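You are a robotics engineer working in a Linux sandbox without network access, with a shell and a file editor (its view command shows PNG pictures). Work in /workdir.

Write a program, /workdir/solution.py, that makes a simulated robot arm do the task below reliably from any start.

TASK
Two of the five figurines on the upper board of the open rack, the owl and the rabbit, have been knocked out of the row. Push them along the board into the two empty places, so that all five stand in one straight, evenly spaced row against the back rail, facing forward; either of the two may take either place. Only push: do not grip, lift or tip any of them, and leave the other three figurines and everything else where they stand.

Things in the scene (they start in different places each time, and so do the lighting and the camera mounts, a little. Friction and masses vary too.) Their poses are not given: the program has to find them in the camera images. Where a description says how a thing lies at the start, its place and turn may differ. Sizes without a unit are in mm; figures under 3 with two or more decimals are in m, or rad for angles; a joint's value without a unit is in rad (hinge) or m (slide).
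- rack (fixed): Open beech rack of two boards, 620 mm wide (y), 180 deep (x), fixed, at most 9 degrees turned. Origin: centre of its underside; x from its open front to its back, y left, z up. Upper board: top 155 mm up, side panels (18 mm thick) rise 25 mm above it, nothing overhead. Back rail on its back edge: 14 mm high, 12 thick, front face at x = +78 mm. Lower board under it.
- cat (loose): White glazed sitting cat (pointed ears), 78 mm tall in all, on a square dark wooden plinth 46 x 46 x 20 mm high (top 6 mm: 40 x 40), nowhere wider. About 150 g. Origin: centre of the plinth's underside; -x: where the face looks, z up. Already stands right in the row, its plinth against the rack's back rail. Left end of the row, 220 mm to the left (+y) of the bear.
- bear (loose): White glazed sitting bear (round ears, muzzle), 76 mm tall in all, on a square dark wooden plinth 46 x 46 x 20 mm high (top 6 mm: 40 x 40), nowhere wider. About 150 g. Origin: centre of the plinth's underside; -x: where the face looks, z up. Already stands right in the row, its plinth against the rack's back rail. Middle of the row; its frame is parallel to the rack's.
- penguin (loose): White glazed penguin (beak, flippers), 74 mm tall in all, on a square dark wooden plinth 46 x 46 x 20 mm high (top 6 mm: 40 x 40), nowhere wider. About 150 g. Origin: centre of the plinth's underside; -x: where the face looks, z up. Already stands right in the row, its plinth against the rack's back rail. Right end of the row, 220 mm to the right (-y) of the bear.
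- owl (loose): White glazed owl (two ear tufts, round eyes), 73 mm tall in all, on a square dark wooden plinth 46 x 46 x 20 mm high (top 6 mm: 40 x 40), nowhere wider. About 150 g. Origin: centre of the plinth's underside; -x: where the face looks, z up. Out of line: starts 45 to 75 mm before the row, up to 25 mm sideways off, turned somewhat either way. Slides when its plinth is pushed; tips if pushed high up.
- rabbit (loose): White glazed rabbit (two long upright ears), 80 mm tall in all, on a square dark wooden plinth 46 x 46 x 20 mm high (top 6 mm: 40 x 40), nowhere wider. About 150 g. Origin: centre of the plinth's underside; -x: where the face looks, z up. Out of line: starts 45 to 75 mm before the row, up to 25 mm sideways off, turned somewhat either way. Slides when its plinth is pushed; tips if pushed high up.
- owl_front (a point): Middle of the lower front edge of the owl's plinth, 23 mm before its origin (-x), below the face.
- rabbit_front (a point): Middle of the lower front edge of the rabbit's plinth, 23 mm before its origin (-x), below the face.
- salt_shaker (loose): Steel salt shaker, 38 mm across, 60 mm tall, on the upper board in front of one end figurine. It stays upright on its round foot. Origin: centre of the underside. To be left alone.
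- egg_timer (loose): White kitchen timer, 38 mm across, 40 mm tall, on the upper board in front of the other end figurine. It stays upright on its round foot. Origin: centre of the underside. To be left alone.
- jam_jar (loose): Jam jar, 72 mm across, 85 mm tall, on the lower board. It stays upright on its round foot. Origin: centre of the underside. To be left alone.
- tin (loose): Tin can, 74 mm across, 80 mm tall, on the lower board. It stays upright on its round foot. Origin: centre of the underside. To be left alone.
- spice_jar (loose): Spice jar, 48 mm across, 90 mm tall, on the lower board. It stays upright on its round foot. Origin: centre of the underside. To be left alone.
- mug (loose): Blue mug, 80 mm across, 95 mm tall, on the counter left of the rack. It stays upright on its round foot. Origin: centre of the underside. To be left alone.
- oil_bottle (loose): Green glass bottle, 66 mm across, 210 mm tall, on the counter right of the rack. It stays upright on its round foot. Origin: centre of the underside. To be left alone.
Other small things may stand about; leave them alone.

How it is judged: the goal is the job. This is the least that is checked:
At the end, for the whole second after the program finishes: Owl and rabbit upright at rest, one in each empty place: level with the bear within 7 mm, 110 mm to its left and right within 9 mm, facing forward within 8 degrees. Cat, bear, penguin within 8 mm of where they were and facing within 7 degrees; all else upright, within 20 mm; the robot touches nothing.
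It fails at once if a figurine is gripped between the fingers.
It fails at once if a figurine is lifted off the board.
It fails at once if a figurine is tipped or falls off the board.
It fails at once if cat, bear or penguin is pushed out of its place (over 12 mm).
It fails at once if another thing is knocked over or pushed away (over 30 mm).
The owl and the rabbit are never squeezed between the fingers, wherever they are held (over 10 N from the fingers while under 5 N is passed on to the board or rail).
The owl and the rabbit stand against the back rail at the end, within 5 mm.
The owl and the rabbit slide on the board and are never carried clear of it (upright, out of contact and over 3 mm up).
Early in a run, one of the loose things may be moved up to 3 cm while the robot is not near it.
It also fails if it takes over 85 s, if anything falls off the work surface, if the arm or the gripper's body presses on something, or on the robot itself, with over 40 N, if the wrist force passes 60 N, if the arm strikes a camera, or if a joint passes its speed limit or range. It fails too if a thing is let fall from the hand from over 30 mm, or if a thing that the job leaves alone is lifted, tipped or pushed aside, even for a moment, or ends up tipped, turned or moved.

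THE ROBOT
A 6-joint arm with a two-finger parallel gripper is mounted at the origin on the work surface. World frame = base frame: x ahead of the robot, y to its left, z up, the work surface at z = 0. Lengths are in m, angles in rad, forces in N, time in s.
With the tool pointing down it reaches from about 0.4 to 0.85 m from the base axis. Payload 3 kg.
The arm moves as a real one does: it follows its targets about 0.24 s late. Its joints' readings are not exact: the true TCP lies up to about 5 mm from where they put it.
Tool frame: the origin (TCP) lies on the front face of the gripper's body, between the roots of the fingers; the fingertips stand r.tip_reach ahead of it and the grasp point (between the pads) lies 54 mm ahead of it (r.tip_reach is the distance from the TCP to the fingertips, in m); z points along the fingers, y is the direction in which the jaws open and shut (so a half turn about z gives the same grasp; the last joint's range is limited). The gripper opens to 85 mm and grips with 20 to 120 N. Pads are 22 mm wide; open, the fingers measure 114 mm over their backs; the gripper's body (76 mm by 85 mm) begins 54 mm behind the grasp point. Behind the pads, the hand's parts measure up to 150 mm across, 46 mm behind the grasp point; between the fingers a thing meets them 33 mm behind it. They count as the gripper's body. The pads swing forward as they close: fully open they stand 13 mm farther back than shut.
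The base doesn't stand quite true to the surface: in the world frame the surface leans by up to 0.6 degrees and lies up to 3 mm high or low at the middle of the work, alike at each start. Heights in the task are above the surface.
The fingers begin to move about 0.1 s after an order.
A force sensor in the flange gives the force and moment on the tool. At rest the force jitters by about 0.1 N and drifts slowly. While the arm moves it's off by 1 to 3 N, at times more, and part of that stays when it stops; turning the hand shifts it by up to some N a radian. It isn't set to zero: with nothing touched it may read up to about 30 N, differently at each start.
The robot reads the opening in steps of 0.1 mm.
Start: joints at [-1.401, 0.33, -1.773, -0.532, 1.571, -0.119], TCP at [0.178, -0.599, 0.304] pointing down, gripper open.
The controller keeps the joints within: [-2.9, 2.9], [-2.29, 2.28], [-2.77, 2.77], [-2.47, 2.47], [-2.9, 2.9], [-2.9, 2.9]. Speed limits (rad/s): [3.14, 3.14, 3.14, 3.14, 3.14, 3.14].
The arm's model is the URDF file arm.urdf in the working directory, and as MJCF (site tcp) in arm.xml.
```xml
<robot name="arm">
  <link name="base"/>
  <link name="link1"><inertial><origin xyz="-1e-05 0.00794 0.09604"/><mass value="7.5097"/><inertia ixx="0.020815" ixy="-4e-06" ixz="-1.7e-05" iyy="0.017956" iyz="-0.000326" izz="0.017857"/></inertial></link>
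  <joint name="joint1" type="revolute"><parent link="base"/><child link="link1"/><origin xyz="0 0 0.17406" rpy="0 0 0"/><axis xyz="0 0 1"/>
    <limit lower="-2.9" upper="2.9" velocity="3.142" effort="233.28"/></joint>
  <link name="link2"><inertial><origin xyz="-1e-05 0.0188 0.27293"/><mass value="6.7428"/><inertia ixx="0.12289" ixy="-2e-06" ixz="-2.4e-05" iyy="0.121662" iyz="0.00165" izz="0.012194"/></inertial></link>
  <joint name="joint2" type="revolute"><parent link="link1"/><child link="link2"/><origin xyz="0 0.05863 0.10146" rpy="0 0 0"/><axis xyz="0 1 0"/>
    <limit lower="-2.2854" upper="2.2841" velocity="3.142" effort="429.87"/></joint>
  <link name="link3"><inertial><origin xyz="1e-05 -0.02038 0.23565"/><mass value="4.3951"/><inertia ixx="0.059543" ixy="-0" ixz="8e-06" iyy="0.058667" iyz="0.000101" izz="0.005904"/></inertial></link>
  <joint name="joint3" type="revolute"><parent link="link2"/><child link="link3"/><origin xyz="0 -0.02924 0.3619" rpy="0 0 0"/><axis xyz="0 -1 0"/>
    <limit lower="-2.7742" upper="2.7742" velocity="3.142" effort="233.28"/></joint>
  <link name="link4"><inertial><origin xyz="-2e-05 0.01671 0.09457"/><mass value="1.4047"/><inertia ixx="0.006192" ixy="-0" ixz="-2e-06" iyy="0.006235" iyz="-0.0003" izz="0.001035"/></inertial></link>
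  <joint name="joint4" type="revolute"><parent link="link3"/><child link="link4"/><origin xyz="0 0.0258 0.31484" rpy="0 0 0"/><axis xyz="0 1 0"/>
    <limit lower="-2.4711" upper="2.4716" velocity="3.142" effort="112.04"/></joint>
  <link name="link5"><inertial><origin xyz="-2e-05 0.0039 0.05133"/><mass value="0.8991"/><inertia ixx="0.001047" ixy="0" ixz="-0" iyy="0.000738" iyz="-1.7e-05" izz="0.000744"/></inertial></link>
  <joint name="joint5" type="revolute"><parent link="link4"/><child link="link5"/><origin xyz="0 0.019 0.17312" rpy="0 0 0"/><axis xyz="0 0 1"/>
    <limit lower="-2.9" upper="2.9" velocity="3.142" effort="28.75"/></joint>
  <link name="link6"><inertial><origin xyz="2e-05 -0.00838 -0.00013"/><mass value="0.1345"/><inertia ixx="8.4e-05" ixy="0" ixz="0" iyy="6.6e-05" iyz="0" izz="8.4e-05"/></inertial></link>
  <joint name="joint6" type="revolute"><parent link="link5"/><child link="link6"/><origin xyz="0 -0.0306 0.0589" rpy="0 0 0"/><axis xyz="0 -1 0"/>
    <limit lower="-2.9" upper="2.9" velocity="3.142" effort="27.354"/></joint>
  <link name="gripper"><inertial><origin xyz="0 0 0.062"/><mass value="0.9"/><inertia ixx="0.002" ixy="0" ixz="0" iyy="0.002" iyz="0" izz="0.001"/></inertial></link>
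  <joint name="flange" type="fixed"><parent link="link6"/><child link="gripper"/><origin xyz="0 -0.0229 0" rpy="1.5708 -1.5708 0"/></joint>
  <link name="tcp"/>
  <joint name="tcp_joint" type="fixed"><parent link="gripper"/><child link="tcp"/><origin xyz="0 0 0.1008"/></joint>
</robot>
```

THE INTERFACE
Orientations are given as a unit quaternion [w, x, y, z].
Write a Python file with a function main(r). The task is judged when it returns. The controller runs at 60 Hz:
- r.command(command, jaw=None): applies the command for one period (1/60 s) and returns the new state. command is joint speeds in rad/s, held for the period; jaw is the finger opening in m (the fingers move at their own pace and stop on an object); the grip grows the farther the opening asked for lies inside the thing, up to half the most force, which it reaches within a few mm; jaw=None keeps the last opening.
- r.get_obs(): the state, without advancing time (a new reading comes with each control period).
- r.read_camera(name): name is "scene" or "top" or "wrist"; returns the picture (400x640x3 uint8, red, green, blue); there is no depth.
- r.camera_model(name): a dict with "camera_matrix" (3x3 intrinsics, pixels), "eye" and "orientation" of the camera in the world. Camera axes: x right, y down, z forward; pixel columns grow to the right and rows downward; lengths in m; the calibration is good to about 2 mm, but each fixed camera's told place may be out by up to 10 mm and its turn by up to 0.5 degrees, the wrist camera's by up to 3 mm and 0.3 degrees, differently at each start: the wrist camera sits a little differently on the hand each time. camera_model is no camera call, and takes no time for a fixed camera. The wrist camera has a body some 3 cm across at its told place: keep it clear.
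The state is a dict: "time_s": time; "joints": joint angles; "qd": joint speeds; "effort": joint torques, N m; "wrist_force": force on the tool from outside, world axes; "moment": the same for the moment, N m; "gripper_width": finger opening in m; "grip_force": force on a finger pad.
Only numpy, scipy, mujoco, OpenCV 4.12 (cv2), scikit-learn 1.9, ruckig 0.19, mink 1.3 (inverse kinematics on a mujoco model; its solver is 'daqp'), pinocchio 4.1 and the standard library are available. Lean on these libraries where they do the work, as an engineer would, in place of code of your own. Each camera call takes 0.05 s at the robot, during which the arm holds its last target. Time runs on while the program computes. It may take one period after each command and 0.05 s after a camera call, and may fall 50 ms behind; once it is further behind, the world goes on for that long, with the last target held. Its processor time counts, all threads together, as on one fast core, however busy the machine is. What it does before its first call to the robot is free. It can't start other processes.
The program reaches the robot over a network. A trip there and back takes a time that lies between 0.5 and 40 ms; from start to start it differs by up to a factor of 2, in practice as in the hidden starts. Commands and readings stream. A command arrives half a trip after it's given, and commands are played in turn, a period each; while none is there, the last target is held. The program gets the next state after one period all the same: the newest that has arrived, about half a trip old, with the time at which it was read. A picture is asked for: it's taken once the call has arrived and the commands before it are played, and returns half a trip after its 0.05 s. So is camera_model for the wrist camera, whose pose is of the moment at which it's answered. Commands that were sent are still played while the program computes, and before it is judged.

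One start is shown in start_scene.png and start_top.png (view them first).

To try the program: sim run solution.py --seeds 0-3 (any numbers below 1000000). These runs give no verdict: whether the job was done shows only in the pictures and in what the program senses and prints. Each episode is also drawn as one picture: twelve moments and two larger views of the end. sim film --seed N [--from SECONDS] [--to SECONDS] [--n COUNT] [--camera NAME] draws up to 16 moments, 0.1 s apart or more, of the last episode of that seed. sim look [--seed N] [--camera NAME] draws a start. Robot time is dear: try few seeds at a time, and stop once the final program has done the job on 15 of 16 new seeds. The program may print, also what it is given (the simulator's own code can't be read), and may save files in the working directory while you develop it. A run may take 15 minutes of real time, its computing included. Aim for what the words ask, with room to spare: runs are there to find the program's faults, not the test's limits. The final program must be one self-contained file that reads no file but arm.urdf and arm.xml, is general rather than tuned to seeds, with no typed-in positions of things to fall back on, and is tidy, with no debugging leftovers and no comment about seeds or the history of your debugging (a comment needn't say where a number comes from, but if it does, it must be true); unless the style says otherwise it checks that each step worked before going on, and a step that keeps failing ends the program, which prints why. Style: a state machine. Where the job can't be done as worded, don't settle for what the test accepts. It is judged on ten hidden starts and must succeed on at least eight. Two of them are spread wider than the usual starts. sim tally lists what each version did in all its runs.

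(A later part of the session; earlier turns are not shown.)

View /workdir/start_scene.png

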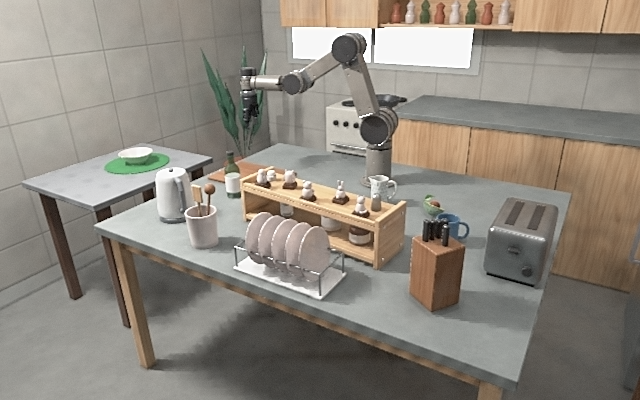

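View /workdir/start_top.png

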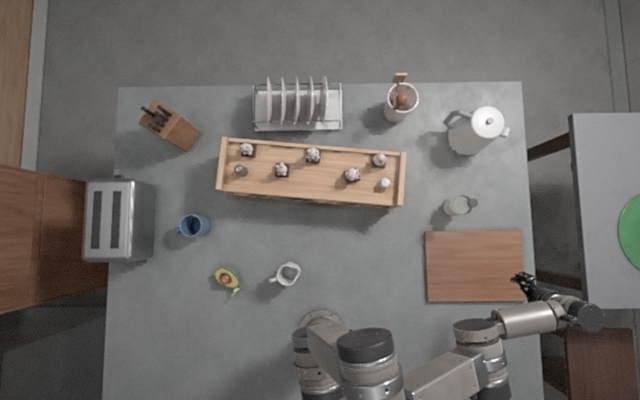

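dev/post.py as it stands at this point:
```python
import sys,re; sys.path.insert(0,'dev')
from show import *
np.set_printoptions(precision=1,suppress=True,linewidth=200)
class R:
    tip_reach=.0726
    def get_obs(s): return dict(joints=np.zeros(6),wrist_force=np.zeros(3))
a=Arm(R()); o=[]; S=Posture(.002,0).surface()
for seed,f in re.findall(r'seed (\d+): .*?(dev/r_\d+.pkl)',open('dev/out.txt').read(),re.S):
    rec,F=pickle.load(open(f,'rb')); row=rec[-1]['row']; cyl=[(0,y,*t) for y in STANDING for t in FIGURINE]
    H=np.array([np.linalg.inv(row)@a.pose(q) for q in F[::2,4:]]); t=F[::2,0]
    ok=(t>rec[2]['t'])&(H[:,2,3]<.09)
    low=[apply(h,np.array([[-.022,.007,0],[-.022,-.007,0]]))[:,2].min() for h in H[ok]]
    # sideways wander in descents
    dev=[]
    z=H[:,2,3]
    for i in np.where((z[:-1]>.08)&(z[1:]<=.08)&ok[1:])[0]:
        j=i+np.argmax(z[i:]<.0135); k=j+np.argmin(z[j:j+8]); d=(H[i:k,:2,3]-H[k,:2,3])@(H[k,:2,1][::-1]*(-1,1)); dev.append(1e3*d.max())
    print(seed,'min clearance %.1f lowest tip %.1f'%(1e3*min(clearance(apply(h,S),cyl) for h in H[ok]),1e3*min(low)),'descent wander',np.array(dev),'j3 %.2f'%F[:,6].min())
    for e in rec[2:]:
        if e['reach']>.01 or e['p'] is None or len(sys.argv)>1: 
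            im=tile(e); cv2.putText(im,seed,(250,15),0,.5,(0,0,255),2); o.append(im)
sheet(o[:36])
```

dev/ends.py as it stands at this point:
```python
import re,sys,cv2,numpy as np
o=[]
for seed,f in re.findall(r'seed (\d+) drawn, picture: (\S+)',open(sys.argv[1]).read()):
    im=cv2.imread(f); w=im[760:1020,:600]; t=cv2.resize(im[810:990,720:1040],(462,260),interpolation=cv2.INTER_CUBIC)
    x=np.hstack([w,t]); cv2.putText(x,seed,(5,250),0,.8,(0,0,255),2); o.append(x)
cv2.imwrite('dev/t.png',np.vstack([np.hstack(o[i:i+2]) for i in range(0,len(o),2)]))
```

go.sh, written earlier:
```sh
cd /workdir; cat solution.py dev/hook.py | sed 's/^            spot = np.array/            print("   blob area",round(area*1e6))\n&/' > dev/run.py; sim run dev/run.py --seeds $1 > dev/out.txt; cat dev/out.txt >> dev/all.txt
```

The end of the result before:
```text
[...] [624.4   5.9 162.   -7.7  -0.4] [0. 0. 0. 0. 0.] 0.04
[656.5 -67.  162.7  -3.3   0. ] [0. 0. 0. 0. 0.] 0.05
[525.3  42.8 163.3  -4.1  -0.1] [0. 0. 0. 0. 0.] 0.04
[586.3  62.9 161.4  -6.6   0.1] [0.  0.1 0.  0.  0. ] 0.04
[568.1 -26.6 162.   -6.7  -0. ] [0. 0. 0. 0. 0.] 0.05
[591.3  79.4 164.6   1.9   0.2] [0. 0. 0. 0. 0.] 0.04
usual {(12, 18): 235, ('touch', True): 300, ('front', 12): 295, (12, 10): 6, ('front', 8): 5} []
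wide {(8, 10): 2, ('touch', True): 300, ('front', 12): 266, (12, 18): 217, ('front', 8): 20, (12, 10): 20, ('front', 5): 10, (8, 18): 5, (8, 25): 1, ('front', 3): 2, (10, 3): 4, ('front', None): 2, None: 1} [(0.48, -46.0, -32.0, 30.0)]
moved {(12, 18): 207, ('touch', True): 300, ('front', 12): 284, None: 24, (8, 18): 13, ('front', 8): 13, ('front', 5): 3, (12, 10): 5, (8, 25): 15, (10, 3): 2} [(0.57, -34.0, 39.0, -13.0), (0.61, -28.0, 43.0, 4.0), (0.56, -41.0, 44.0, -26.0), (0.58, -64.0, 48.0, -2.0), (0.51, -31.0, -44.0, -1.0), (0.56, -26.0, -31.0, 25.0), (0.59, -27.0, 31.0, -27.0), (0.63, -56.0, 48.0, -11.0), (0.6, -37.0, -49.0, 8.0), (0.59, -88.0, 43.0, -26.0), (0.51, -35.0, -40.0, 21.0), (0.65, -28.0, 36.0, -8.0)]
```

```bash
cd /workdir; sed -i "s/,p and round(1e3\*clearance.*); return p/); return p/" dev/hook.py; sh dev/go.sh 102; grep -v blob dev/out.txt; python3 dev/post.py; sim run solution.py --seeds 200-205 > dev/f2.txt; grep -v -e printed -e drawn dev/f2.txt; python3 dev/ends.py dev/f2.txt
```

View /workdir/dev/t.png

```text
seed 102: stopped at 79.44 s: the program stopped with an error, or used up its computing time (79.44 s, 0.72 s of it while the program computed)
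  peaks (forces smoothed over 0.04 s; joint_speed as a share of its limit): {'wrist_N': 9.71, 'joint_speed': 0.52}
  printed:
    Traceback (most recent call last):
      File "/workdir/dev/run.py", line 827, in main
        try: job.run()
             ~~~~~~~^^
      File "/workdir/dev/run.py", line 604, in run
        raise StepFailed(f"out of time before {state.name}")
    program.StepFailed: out of time before INSPECT
       posture [12.  0.]
       8.6 feel [-74.7  13.    3.7] corr [-1.8  0.   0. ]
    12 s: left figurine 58.9 mm before its place, 21.2 mm left of it, turned 21.6 deg
       posture [12. 18.]
       posture [12. 18.]
    20 s: left figurine 58.0 mm before its place, 0.8 mm left of it, turned 23.2 deg
       posture [12.  0.]
       22.5 seen [-58.2 111.1  23.3] d [-0.2  0.3  0.1] hand [-28.3  -0.6  10.3]
       24.6 seen [-47.4 111.4  15.8] d [0.9 0.2 0.4] hand [-23.8   0.1  10. ]
       25.9 seen [-36.6 110.8   7.9] d [0.9 0.4 0.5] hand [-23.7   0.1  10.1]
       27.1 seen [-25.5 109.8   0.5] d [1.1 0.6 0.5] hand [-23.7  -0.2  10.3]
       31.1 feel [-22.8 109.9  10. ] corr [-1.6 -0.1 -0.9]
    33 s: left figurine 1.3 mm before its place, 1.3 mm left of it, turned -0.2 deg
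    35 s: right figurine 70.6 mm before its place, 4.8 mm left of it, turned 21.8 deg
       posture [12. 10.]
       posture [12. 10.]
    43 s: right figurine 70.3 mm before its place, 1.1 mm left of it, turned 21.0 deg
       posture [12.  0.]
       45.5 seen [ -69.6 -108.7   21.1] d [0.6 0.1 0.1] hand [-29.1  -0.3  10.4]
       47.6 seen [ -58.2 -109.6   13.9] d [ 1.  -0.2  0.5] hand [-23.8   0.4  10. ]
       48.9 seen [ -47.  -110.7    5.6] d [1.  0.3 0.4] hand [-23.8   0.4  10. ]
       50.1 seen [ -35.8 -111.3    0.4] d [1.  0.2 0.4] hand [-23.8   0.4  10. ]
       51.3 seen [ -19.1 -110.2    0.3] d [ 0.9 -0.2  0.3] hand [-23.9   0.6  10.3]
       55.2 feel [ -22.7 -111.4   10.1] corr [-1.6 -0.1 -0.9]
    58 s: right figurine 4.9 mm before its place, -0.1 mm left of it, turned 1.7 deg
       posture [12.  0.]
       62.8 feel [ -23.9 -110.4   10.2] corr [-1.6 -0.1 -0.9]
    65 s: right figurine 4.8 mm before its place, 0.0 mm left of it, turned 2.1 deg
       posture [12.  0.]
       70.4 feel [ -23.9 -110.3   10.2] corr [-1.6 -0.1 -0.9]
    73 s: right figurine 4.7 mm before its place, 0.1 mm left of it, turned 2.2 deg
       posture [12.  0.]
       77.9 feel [ -23.8 -110.1   10.2] corr [-1.6 -0.1 -0.9]
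    dev/r_202200.pkl
seed 102 drawn, picture: /workdir/pics/film_34_102.png
1 run
102 min clearance 34.7 lowest tip 2.5 descent wander [-0.  -0.1  0.8  0.7  0.7] j3 -2.72
seed 200: ran (41.78 s, 0.65 s of it while the program computed)
  peaks (forces smoothed over 0.04 s; joint_speed as a share of its limit): {'wrist_N': 9.62, 'joint_speed': 0.4}
    12 s: left figurine 48.1 mm before its place, 1.1 mm left of it, turned -18.9 deg
    25 s: left figurine 0.5 mm before its place, 2.2 mm left of it, turned 0.1 deg
    26 s: right figurine 61.8 mm before its place, 0.4 mm left of it, turned -23.3 deg
    40 s: right figurine 0.2 mm before its place, 0.3 mm left of it, turned 0.0 deg
    Done: both figurines stand in the row.
seed 201: ran (75.08 s, 0.74 s of it while the program computed)
  peaks (forces smoothed over 0.04 s; joint_speed as a share of its limit): {'wrist_N': 8.34, 'joint_speed': 0.49}
    12 s: left figurine 75.0 mm before its place, 14.0 mm left of it, turned 16.1 deg
    20 s: left figurine 74.1 mm before its place, 0.7 mm left of it, turned 18.0 deg
    35 s: left figurine 5.4 mm before its place, 0.3 mm left of it, turned 1.0 deg
    42 s: left figurine 5.5 mm before its place, 0.3 mm left of it, turned 0.8 deg
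    50 s: left figurine 1.4 mm before its place, 0.4 mm left of it, turned 0.1 deg
    51 s: right figurine 69.1 mm before its place, -13.6 mm left of it, turned -21.5 deg
    59 s: right figurine 69.4 mm before its place, -0.8 mm left of it, turned -22.5 deg
    74 s: right figurine 1.4 mm before its place, 0.2 mm left of it, turned -0.9 deg
    Done: both figurines stand in the row.
seed 202: ran (50.57 s, 0.66 s of it while the program computed)
  peaks (forces smoothed over 0.04 s; joint_speed as a share of its limit): {'wrist_N': 9.26, 'joint_speed': 0.49}
    11 s: left figurine 64.7 mm before its place, 2.8 mm left of it, turned -18.6 deg
    26 s: left figurine 0.4 mm before its place, 0.7 mm left of it, turned 0.2 deg
    28 s: right figurine 61.8 mm before its place, 21.6 mm left of it, turned -19.5 deg
    36 s: right figurine 57.8 mm before its place, 3.0 mm left of it, turned -9.1 deg
    49 s: right figurine 0.5 mm before its place, 0.7 mm left of it, turned 0.3 deg
    Done: both figurines stand in the row.
seed 203: ran (57.17 s, 0.73 s of it while the program computed)
  peaks (forces smoothed over 0.04 s; joint_speed as a share of its limit): {'wrist_N': 9.11, 'joint_speed': 0.52}
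    11 s: left figurine 51.2 mm before its place, -14.0 mm left of it, turned 2.3 deg
    20 s: left figurine 50.0 mm before its place, 0.3 mm left of it, turned -1.0 deg
    31 s: left figurine 1.4 mm before its place, 0.6 mm left of it, turned -0.5 deg
    33 s: right figurine 74.3 mm before its place, 11.4 mm left of it, turned 12.8 deg
    41 s: right figurine 74.4 mm before its place, 0.8 mm left of it, turned 13.3 deg
    56 s: right figurine 1.6 mm before its place, -0.4 mm left of it, turned 0.1 deg
    Done: both figurines stand in the row.
seed 204: ran (48.37 s, 0.65 s of it while the program computed)
  peaks (forces smoothed over 0.04 s; joint_speed as a share of its limit): {'wrist_N': 9.93, 'joint_speed': 0.51}
    12 s: left figurine 68.8 mm before its place, -14.9 mm left of it, turned -0.6 deg
    20 s: left figurine 69.3 mm before its place, 0.4 mm left of it, turned -0.0 deg
    33 s: left figurine 1.7 mm before its place, 1.9 mm left of it, turned 0.3 deg
    34 s: right figurine 70.2 mm before its place, 2.4 mm left of it, turned 1.4 deg
    47 s: right figurine 1.6 mm before its place, 1.2 mm left of it, turned -1.0 deg
    Done: both figurines stand in the row.
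seed 205: ran (49.68 s, 0.65 s of it while the program computed)
  peaks (forces smoothed over 0.04 s; joint_speed as a share of its limit): {'wrist_N': 8.74, 'joint_speed': 0.47}
    13 s: left figurine 49.2 mm before its place, 20.0 mm left of it, turned -16.7 deg
    21 s: left figurine 46.6 mm before its place, 3.4 mm left of it, turned -8.2 deg
    33 s: left figurine 0.9 mm before its place, 1.0 mm left of it, turned -0.5 deg
    35 s: right figurine 68.0 mm before its place, 7.3 mm left of it, turned -3.6 deg
    48 s: right figurine 0.9 mm before its place, 1.0 mm left of it, turned -0.0 deg
    Done: both figurines stand in the row.
6 run
```

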